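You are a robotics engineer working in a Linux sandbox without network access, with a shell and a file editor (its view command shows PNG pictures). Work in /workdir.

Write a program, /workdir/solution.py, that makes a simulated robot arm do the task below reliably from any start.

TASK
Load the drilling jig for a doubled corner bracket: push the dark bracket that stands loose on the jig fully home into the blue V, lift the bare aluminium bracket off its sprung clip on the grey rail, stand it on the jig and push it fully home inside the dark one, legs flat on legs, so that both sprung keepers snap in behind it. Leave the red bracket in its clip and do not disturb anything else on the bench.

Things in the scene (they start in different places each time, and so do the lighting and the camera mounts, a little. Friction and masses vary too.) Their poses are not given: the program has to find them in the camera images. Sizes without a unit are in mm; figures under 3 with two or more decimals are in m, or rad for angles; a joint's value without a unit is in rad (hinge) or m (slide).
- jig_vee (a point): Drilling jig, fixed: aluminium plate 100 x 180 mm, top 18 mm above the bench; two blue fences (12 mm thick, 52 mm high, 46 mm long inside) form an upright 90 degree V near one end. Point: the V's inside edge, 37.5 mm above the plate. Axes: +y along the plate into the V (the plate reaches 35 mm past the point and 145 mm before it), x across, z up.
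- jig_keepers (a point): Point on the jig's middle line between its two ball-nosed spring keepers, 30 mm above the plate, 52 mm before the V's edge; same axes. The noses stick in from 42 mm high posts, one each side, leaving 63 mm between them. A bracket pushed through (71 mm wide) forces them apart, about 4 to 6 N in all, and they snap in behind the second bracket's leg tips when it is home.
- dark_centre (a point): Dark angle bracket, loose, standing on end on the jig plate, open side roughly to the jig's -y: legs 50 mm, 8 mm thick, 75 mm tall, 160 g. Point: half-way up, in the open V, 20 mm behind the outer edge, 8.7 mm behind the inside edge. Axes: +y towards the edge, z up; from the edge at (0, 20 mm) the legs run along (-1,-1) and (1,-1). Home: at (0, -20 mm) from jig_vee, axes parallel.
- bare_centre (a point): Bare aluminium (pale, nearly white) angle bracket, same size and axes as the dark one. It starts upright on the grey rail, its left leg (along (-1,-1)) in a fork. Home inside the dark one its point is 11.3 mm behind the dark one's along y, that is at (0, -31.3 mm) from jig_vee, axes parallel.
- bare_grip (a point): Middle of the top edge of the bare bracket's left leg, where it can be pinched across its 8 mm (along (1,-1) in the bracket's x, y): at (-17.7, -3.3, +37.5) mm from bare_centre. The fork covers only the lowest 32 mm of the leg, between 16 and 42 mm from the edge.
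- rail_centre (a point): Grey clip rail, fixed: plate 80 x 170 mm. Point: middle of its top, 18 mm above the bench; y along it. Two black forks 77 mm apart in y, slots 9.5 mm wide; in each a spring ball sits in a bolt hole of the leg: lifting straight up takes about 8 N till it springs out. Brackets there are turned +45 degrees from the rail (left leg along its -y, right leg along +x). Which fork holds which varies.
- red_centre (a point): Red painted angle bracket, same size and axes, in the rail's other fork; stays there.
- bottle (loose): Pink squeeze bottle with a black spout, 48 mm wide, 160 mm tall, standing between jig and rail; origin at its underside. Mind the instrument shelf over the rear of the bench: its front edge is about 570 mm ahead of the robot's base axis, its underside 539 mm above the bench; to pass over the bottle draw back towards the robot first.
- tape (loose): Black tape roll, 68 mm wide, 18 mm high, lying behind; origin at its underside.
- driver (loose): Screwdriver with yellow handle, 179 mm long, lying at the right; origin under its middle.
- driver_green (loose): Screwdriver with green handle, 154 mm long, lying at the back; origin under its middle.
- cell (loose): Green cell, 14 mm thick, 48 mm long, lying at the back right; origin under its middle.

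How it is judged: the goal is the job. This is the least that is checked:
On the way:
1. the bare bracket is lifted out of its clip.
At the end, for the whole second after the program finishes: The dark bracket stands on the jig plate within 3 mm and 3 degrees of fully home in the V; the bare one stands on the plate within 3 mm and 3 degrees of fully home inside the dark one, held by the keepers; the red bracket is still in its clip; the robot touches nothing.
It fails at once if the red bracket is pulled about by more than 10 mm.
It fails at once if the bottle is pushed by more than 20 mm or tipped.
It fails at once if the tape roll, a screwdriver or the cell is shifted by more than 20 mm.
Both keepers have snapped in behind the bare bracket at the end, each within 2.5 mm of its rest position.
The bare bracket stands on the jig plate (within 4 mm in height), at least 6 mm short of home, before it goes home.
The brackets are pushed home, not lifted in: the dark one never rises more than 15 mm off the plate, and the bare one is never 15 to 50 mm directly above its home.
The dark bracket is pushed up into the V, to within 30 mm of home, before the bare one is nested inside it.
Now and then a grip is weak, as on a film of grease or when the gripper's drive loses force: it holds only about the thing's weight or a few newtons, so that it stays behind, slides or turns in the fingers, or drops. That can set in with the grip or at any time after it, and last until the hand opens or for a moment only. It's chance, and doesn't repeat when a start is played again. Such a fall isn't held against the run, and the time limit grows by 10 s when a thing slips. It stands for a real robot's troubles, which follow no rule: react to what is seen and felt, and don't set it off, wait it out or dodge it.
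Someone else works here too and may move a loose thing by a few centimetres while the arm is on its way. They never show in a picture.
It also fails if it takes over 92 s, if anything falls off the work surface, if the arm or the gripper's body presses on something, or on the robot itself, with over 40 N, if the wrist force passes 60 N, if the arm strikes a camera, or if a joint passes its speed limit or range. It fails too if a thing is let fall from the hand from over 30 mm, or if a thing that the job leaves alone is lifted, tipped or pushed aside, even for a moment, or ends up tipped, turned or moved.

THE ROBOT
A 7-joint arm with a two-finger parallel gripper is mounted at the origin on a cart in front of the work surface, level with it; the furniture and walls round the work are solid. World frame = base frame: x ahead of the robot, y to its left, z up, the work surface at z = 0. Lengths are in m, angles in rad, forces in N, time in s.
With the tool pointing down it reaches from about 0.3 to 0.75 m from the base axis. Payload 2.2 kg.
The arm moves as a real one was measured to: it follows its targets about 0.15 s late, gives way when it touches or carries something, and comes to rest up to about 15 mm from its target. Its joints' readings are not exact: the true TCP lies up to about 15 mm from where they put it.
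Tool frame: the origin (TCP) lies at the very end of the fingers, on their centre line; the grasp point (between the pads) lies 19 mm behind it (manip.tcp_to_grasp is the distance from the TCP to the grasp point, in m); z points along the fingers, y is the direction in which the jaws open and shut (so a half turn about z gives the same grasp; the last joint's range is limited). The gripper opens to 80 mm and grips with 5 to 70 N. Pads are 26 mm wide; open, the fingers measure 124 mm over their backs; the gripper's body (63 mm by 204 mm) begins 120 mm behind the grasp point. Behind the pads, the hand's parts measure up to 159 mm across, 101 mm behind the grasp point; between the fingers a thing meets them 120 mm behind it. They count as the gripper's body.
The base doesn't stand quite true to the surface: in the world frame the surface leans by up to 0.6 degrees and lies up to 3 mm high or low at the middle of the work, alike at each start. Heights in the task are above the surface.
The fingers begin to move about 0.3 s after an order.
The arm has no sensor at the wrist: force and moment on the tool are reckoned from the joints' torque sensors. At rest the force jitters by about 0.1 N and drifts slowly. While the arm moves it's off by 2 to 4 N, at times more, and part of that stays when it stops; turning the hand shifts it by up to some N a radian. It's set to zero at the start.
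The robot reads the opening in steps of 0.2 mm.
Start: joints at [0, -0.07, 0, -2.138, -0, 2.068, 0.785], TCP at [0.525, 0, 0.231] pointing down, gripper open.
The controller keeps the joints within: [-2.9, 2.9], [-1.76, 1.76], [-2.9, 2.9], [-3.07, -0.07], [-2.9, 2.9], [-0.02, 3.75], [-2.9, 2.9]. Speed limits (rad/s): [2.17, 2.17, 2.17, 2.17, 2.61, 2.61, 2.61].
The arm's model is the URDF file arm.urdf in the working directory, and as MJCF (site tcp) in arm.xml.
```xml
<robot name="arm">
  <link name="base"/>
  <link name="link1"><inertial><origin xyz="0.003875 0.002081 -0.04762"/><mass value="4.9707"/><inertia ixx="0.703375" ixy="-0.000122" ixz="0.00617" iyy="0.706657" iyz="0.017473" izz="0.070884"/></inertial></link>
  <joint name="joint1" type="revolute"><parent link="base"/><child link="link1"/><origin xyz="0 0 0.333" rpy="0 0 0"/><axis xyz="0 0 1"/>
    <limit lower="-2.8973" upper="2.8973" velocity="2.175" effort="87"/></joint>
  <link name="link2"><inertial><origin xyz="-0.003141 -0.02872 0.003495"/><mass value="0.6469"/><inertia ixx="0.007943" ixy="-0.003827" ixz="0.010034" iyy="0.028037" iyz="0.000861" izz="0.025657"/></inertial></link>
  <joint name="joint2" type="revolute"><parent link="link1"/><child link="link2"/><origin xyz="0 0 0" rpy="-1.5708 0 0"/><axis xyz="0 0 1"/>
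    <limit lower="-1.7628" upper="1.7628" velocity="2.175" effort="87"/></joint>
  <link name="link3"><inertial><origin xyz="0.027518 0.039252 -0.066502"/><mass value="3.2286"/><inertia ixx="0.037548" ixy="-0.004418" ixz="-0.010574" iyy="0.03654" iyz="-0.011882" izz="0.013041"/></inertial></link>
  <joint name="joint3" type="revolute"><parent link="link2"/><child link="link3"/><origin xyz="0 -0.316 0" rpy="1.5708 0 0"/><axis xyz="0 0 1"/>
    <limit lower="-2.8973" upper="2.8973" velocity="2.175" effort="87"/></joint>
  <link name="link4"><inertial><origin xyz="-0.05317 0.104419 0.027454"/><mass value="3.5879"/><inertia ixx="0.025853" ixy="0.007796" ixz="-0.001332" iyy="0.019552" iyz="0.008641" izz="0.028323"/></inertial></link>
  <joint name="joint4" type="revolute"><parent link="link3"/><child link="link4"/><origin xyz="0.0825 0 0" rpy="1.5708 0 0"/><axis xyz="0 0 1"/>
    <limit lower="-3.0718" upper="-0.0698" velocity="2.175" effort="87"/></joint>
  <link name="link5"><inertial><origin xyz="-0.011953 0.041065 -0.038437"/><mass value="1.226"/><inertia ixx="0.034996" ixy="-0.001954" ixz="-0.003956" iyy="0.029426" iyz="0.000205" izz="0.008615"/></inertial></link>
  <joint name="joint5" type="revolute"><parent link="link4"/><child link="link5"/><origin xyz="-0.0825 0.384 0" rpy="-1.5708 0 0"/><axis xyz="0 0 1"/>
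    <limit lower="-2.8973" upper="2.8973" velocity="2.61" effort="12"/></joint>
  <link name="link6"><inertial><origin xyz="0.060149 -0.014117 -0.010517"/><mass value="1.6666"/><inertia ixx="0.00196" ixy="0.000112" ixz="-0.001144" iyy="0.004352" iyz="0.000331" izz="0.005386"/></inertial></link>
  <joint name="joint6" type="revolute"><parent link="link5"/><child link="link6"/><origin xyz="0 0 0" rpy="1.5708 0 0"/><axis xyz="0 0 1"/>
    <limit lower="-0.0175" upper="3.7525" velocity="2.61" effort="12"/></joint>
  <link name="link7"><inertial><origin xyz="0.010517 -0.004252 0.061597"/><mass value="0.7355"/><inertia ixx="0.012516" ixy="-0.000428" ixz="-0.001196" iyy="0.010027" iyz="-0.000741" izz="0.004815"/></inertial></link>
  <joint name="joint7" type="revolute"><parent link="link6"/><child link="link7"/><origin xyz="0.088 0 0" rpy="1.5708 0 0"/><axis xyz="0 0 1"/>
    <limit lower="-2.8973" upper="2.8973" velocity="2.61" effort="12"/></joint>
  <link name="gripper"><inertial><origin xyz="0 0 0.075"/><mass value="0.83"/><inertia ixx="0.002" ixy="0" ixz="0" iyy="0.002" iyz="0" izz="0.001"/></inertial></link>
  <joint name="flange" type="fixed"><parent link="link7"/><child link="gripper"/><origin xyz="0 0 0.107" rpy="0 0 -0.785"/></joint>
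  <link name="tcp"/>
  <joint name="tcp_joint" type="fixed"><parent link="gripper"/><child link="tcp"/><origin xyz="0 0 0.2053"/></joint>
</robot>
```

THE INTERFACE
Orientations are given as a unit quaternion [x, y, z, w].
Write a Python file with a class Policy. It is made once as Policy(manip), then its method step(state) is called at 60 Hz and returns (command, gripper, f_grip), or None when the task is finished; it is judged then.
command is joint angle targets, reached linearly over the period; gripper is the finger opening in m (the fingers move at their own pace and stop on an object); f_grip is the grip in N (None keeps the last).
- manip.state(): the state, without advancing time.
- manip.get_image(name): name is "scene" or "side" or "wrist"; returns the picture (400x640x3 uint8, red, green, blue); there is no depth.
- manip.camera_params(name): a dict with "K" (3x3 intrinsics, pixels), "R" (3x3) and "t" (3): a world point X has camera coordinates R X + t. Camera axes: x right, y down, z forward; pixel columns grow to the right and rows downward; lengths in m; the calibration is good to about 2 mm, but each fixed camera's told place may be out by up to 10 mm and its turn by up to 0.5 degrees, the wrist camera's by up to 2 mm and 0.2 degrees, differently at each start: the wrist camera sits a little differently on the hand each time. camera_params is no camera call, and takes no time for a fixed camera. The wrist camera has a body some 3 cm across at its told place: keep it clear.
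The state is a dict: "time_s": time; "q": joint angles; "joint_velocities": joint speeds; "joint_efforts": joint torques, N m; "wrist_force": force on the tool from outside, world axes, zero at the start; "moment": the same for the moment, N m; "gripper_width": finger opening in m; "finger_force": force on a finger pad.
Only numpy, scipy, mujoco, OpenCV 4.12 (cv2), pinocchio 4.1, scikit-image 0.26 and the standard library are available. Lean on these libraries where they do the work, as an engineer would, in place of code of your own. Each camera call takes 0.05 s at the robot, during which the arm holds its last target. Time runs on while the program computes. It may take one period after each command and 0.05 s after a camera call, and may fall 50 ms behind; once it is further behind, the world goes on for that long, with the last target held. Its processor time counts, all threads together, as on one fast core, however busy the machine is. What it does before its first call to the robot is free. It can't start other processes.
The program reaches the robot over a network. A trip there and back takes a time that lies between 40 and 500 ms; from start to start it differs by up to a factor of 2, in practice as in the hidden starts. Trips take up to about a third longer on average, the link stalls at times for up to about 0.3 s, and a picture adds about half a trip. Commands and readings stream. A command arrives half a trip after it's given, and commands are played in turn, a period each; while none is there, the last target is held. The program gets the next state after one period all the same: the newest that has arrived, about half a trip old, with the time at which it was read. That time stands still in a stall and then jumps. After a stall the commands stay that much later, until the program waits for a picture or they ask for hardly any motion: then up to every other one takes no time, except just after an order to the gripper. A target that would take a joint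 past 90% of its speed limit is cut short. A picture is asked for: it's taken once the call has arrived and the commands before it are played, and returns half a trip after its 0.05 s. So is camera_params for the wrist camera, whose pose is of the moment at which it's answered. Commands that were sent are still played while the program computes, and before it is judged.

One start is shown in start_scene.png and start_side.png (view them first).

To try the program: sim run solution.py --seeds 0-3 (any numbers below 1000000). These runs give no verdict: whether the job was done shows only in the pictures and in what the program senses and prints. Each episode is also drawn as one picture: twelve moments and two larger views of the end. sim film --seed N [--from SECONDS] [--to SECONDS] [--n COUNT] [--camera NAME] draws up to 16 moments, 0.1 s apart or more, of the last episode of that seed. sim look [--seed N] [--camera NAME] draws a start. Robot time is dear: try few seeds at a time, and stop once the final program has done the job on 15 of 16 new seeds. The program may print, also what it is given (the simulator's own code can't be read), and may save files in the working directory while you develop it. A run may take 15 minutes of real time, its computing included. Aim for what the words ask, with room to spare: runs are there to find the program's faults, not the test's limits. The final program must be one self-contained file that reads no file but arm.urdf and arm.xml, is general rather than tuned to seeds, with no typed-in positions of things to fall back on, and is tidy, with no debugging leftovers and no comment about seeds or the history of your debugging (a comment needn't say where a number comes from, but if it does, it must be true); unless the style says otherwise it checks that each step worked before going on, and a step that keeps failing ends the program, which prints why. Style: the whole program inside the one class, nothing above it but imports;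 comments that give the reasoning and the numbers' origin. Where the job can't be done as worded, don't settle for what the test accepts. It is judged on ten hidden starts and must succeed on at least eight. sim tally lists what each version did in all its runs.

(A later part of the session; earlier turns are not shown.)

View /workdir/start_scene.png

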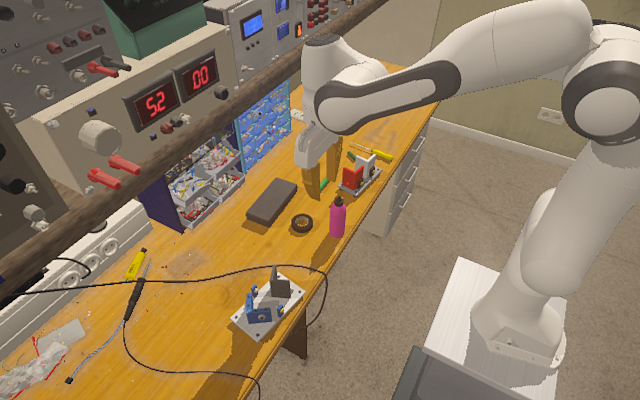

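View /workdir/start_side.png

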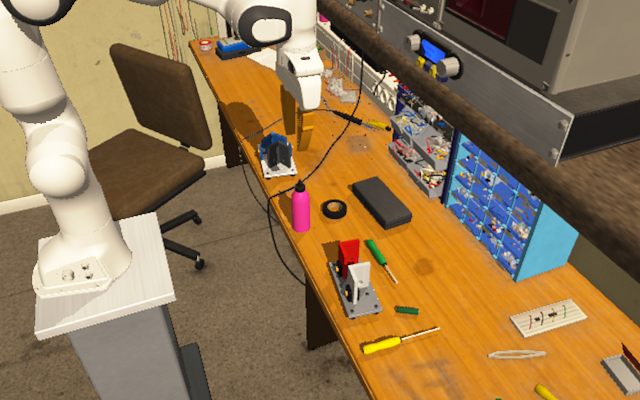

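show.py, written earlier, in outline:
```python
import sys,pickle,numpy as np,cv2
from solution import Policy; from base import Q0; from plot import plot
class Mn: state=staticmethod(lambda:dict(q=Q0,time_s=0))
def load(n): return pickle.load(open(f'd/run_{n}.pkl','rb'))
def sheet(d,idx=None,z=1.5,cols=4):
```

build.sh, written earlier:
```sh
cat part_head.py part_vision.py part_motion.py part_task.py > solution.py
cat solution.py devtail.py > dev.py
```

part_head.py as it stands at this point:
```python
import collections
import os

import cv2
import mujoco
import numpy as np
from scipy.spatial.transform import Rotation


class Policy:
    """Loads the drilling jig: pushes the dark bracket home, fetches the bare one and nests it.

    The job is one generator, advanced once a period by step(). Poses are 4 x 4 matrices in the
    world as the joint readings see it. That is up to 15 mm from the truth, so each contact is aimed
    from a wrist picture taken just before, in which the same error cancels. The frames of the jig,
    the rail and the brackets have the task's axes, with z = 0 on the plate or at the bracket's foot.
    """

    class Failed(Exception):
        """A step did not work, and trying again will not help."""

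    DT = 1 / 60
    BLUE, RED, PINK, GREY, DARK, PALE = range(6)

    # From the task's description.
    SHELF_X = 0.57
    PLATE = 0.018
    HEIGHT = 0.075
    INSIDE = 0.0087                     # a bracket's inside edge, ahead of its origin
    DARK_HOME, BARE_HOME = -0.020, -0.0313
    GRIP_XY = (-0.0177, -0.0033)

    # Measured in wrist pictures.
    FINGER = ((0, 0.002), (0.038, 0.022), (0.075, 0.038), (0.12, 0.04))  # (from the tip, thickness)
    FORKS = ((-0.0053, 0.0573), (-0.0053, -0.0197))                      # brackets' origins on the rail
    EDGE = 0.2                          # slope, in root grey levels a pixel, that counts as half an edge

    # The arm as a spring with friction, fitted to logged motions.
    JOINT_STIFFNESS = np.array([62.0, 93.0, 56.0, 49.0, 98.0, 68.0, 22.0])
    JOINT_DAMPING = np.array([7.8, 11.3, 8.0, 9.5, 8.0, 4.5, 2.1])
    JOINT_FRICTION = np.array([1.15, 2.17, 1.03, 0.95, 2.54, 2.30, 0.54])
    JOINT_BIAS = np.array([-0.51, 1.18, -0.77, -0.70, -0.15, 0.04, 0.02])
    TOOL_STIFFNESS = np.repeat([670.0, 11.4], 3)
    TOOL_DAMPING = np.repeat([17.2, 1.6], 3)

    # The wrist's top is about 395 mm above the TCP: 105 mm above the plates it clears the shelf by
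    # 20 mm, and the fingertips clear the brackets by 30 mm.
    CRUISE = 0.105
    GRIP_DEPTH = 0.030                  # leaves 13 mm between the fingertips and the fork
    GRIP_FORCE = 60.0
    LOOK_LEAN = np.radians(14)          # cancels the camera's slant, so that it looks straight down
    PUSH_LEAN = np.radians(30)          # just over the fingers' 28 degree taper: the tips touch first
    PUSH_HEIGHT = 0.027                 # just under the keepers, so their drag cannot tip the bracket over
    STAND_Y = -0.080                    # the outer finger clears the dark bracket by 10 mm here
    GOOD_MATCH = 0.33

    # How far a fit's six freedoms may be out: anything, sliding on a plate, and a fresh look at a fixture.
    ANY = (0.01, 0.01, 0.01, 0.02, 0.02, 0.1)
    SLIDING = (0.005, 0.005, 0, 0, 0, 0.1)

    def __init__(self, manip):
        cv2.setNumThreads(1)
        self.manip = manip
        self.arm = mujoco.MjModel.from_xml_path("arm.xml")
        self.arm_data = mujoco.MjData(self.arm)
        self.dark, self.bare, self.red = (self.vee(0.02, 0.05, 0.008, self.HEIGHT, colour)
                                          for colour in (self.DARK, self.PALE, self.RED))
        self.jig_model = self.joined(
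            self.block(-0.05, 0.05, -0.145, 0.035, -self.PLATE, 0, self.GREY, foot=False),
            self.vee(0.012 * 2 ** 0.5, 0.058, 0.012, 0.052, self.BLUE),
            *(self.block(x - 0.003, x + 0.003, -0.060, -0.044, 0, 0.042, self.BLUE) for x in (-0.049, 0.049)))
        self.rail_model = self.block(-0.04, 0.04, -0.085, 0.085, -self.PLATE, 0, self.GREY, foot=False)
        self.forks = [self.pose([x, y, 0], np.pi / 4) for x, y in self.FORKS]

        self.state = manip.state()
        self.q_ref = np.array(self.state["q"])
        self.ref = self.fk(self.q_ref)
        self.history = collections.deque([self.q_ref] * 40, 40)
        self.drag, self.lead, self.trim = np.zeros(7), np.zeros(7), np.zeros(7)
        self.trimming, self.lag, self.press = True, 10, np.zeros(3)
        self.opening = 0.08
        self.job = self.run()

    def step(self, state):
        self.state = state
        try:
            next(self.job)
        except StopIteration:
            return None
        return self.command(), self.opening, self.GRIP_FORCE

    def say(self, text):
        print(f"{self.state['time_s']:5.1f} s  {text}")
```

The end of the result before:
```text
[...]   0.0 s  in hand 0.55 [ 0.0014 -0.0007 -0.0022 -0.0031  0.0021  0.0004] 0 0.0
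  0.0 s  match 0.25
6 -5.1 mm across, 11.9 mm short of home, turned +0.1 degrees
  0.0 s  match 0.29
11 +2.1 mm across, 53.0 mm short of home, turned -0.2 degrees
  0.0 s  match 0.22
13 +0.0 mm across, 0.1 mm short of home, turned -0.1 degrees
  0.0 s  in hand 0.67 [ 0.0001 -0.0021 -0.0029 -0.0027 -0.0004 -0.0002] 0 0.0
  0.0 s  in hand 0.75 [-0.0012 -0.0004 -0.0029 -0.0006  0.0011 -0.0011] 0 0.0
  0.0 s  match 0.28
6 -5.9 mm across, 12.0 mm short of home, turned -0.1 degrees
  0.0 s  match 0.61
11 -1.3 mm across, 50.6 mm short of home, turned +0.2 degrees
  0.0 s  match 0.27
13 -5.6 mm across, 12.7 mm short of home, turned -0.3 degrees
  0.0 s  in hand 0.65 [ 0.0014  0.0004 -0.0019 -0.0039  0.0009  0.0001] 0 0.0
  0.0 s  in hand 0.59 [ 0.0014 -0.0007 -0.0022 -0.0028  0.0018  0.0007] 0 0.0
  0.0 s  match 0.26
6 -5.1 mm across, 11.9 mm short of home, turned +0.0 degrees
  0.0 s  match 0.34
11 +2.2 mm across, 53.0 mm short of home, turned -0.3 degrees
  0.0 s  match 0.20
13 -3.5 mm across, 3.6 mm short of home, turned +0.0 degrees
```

```bash
cd /workdir; sed -i 's/EDGE = 0.2 /EDGE = 0.15/; s/GOOD_MATCH = 0.33/GOOD_MATCH = 0.25/' part_head.py; sh build.sh; sim run dev.py --seeds 1-4
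```

```text
seed 1: ran (40.23 s, 1.28 s of it while the program computed)
  peaks (forces smoothed over 0.04 s; joint_speed as a share of its limit): {'wrist_N': 12.08, 'joint_speed': 0.78}
  printed:
      3.4 s  match 0.54
      6.0 s  match 0.68
      6.0 s  dark bracket: -4.8 mm across, 70.5 mm short of home, turned -6.8 degrees
      7.9 s  match 0.45
     11.9 s  pushed to [ 0.0009  0.0033 -0.0028 -0.006  -0.0052  0.0057] press [-2.9 19.4 -0.6]
     14.4 s  match 0.67
     14.4 s  dark bracket: -0.2 mm across, 0.0 mm short of home, turned -0.1 degrees
     20.1 s  rail [np.float64(0.6439851862458456), np.float64(0.14700016811264258)]
     23.5 s  grip miss [-0.0033 -0.0016  0.0002 -0.0031  0.0078 -0.001 ]
     25.9 s  in hand 0.65 [ 0.0017  0.0008 -0.0018 -0.0021 -0.001  -0.    ] 0.005712 60.0
     31.0 s  in hand 0.61 [ 0.0018 -0.0002 -0.0015 -0.0029  0.0003  0.0006] 0.005712 60.0
     33.3 s  landed True [-0.0001  0.0002  0.0018  0.0014  0.0009 -0.0017]
     36.7 s  match 0.51
     36.7 s  bare bracket: +1.9 mm across, 51.3 mm short of home, turned +0.3 degrees
     38.6 s  giving up: lost sight of the jig
    /workdir/d/run_2555239.pkl
seed 2: ran (43.98 s, 1.63 s of it while the program computed)
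  peaks (forces smoothed over 0.04 s; joint_speed as a share of its limit): {'wrist_N': 18.0, 'joint_speed': 0.67}
  printed:
      3.4 s  match 0.65
      5.6 s  match 0.83
      5.6 s  dark bracket: +1.7 mm across, 75.0 mm short of home, turned -2.7 degrees
      7.6 s  match 0.61
     11.6 s  pushed to [-0.0003  0.0043 -0.0026 -0.0053  0.0022 -0.0011] press [ 2.8 19.5 -0.3]
     13.8 s  match 0.65
     13.8 s  dark bracket: +0.1 mm across, -0.6 mm short of home, turned +0.1 degrees
     19.2 s  rail [np.float64(0.6544494626262358), np.float64(0.17659985341447443)]
     21.9 s  grip miss [ 0.0011 -0.0013 -0.0005  0.0018  0.0007  0.0043]
     24.4 s  in hand 0.66 [ 0.     -0.0009 -0.0011 -0.0051  0.0007  0.0001] 0.005712 60.0
     28.5 s  in hand 0.67 [-0.0006 -0.0002 -0.0009  0.0006  0.0019  0.0011] 0.005712 60.0
     31.1 s  landed True [-0.0002  0.0001  0.0028  0.0001  0.0008 -0.0021]
     35.0 s  match 0.54
     35.0 s  bare bracket: +5.1 mm across, 47.4 mm short of home, turned -0.3 degrees
     37.0 s  match 0.65
     40.0 s  pushed to [ 0.      0.0051  0.0011 -0.0117 -0.0095 -0.0023] press [ 2.2 14.8 -0.2]
     42.2 s  match 0.52
     42.2 s  bare bracket: +0.0 mm across, 0.1 mm short of home, turned +0.1 degrees
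     42.2 s  done: both brackets are home
    /workdir/d/run_2556108.pkl
seed 3: ran (44.96 s, 1.64 s of it while the program computed)
  peaks (forces smoothed over 0.04 s; joint_speed as a share of its limit): {'wrist_N': 14.52, 'joint_speed': 0.78}
  printed:
      3.3 s  match 0.51
      5.8 s  match 0.61
      5.8 s  dark bracket: -3.8 mm across, 78.4 mm short of home, turned -2.4 degrees
      7.7 s  match 0.63
     11.8 s  pushed to [ 0.0007  0.0043 -0.0009 -0.0042 -0.0039  0.005 ] press [-0.5 19.3 -0.5]
     14.3 s  match 0.45
     14.3 s  dark bracket: -0.2 mm across, -0.5 mm short of home, turned -0.0 degrees
     19.4 s  rail [np.float64(0.16297578225288747), np.float64(0.6504086287342373)]
     22.9 s  grip miss [-0.0019 -0.0007  0.0004 -0.0002  0.0012 -0.0006]
     25.2 s  in hand 0.55 [-0.     -0.0017 -0.0011 -0.0013  0.0003 -0.0013] 0.005712 60.0
     29.8 s  in hand 0.43 [-0.001  -0.0014 -0.0015  0.0002 -0.0005 -0.0012] 0.005712 60.0
     32.2 s  landed True [-0.0004  0.      0.0019  0.0001  0.0015 -0.0062]
     35.6 s  match 0.45
     35.6 s  bare bracket: +2.2 mm across, 51.7 mm short of home, turned -0.3 degrees
     37.4 s  match 0.32
     40.6 s  pushed to [ 0.0002  0.0002  0.0014 -0.0044  0.0012  0.0042] press [-0.4 15.  -0.5]
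     43.3 s  match 0.75
     43.3 s  bare bracket: -0.1 mm across, -0.1 mm short of home, turned +0.1 degrees
     43.3 s  done: both brackets are home
    /workdir/d/run_2556143.pkl
seed 4: ran (43.79 s, 1.62 s of it while the program computed)
  peaks (forces smoothed over 0.04 s; joint_speed as a share of its limit): {'wrist_N': 17.72, 'joint_speed': 0.66}
  printed:
      3.4 s  match 0.74
      5.9 s  match 0.86
      5.9 s  dark bracket: +0.6 mm across, 67.2 mm short of home, turned -2.7 degrees
      7.9 s  match 0.62
     11.5 s  pushed to [-0.0001  0.0028 -0.0019 -0.0058  0.0001 -0.0021] press [ 2.3 15.8 -0.2]
     13.7 s  match 0.67
     13.7 s  dark bracket: -0.0 mm across, -0.5 mm short of home, turned +0.2 degrees
     19.0 s  rail [np.float64(0.6611094499755716), np.float64(0.195121867218369)]
     21.5 s  grip miss [-0.0006  0.0004  0.0016 -0.0003 -0.0018  0.003 ]
     24.0 s  in hand 0.61 [-0.0001 -0.0023 -0.0031 -0.0091  0.002  -0.0011] 0.005712 60.0
     28.5 s  in hand 0.65 [-0.0015 -0.0015 -0.0034 -0.0041  0.0063  0.0002] 0.005712 60.0
     30.9 s  landed True [ 0.0006 -0.0005  0.0022 -0.0042  0.0023  0.0011]
     34.7 s  match 0.42
     34.7 s  bare bracket: +4.5 mm across, 50.2 mm short of home, turned +0.0 degrees
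     36.7 s  match 0.53
     39.7 s  pushed to [ 0.0003  0.0026 -0.0003 -0.0121 -0.0064 -0.0134] press [ 1.9 13.5 -0.2]
     42.1 s  match 0.78
     42.1 s  bare bracket: -0.1 mm across, 0.0 mm short of home, turned +0.2 degrees
     42.1 s  done: both brackets are home
    /workdir/d/run_2556096.pkl
seed 1 drawn, picture: /workdir/pics/film_11_1.png
seed 2 drawn, picture: /workdir/pics/film_11_2.png
seed 3 drawn, picture: /workdir/pics/film_11_3.png
seed 4 drawn, picture: /workdir/pics/film_11_4.png
4 run
```

```bash
cd /workdir; python -c "
from show import *
ims=[]
for n in (2555239,2556108,2556143):
    sheet(load(n),[5,10,11,12,13],cols=5); ims.append(cv2.imread('m.png'))
cv2.imwrite('m.png',np.vstack(ims)); curves(load(2556108))"
```

View /workdir/m.png

View /workdir/m1.png

View /workdir/pics/film_11_3.png

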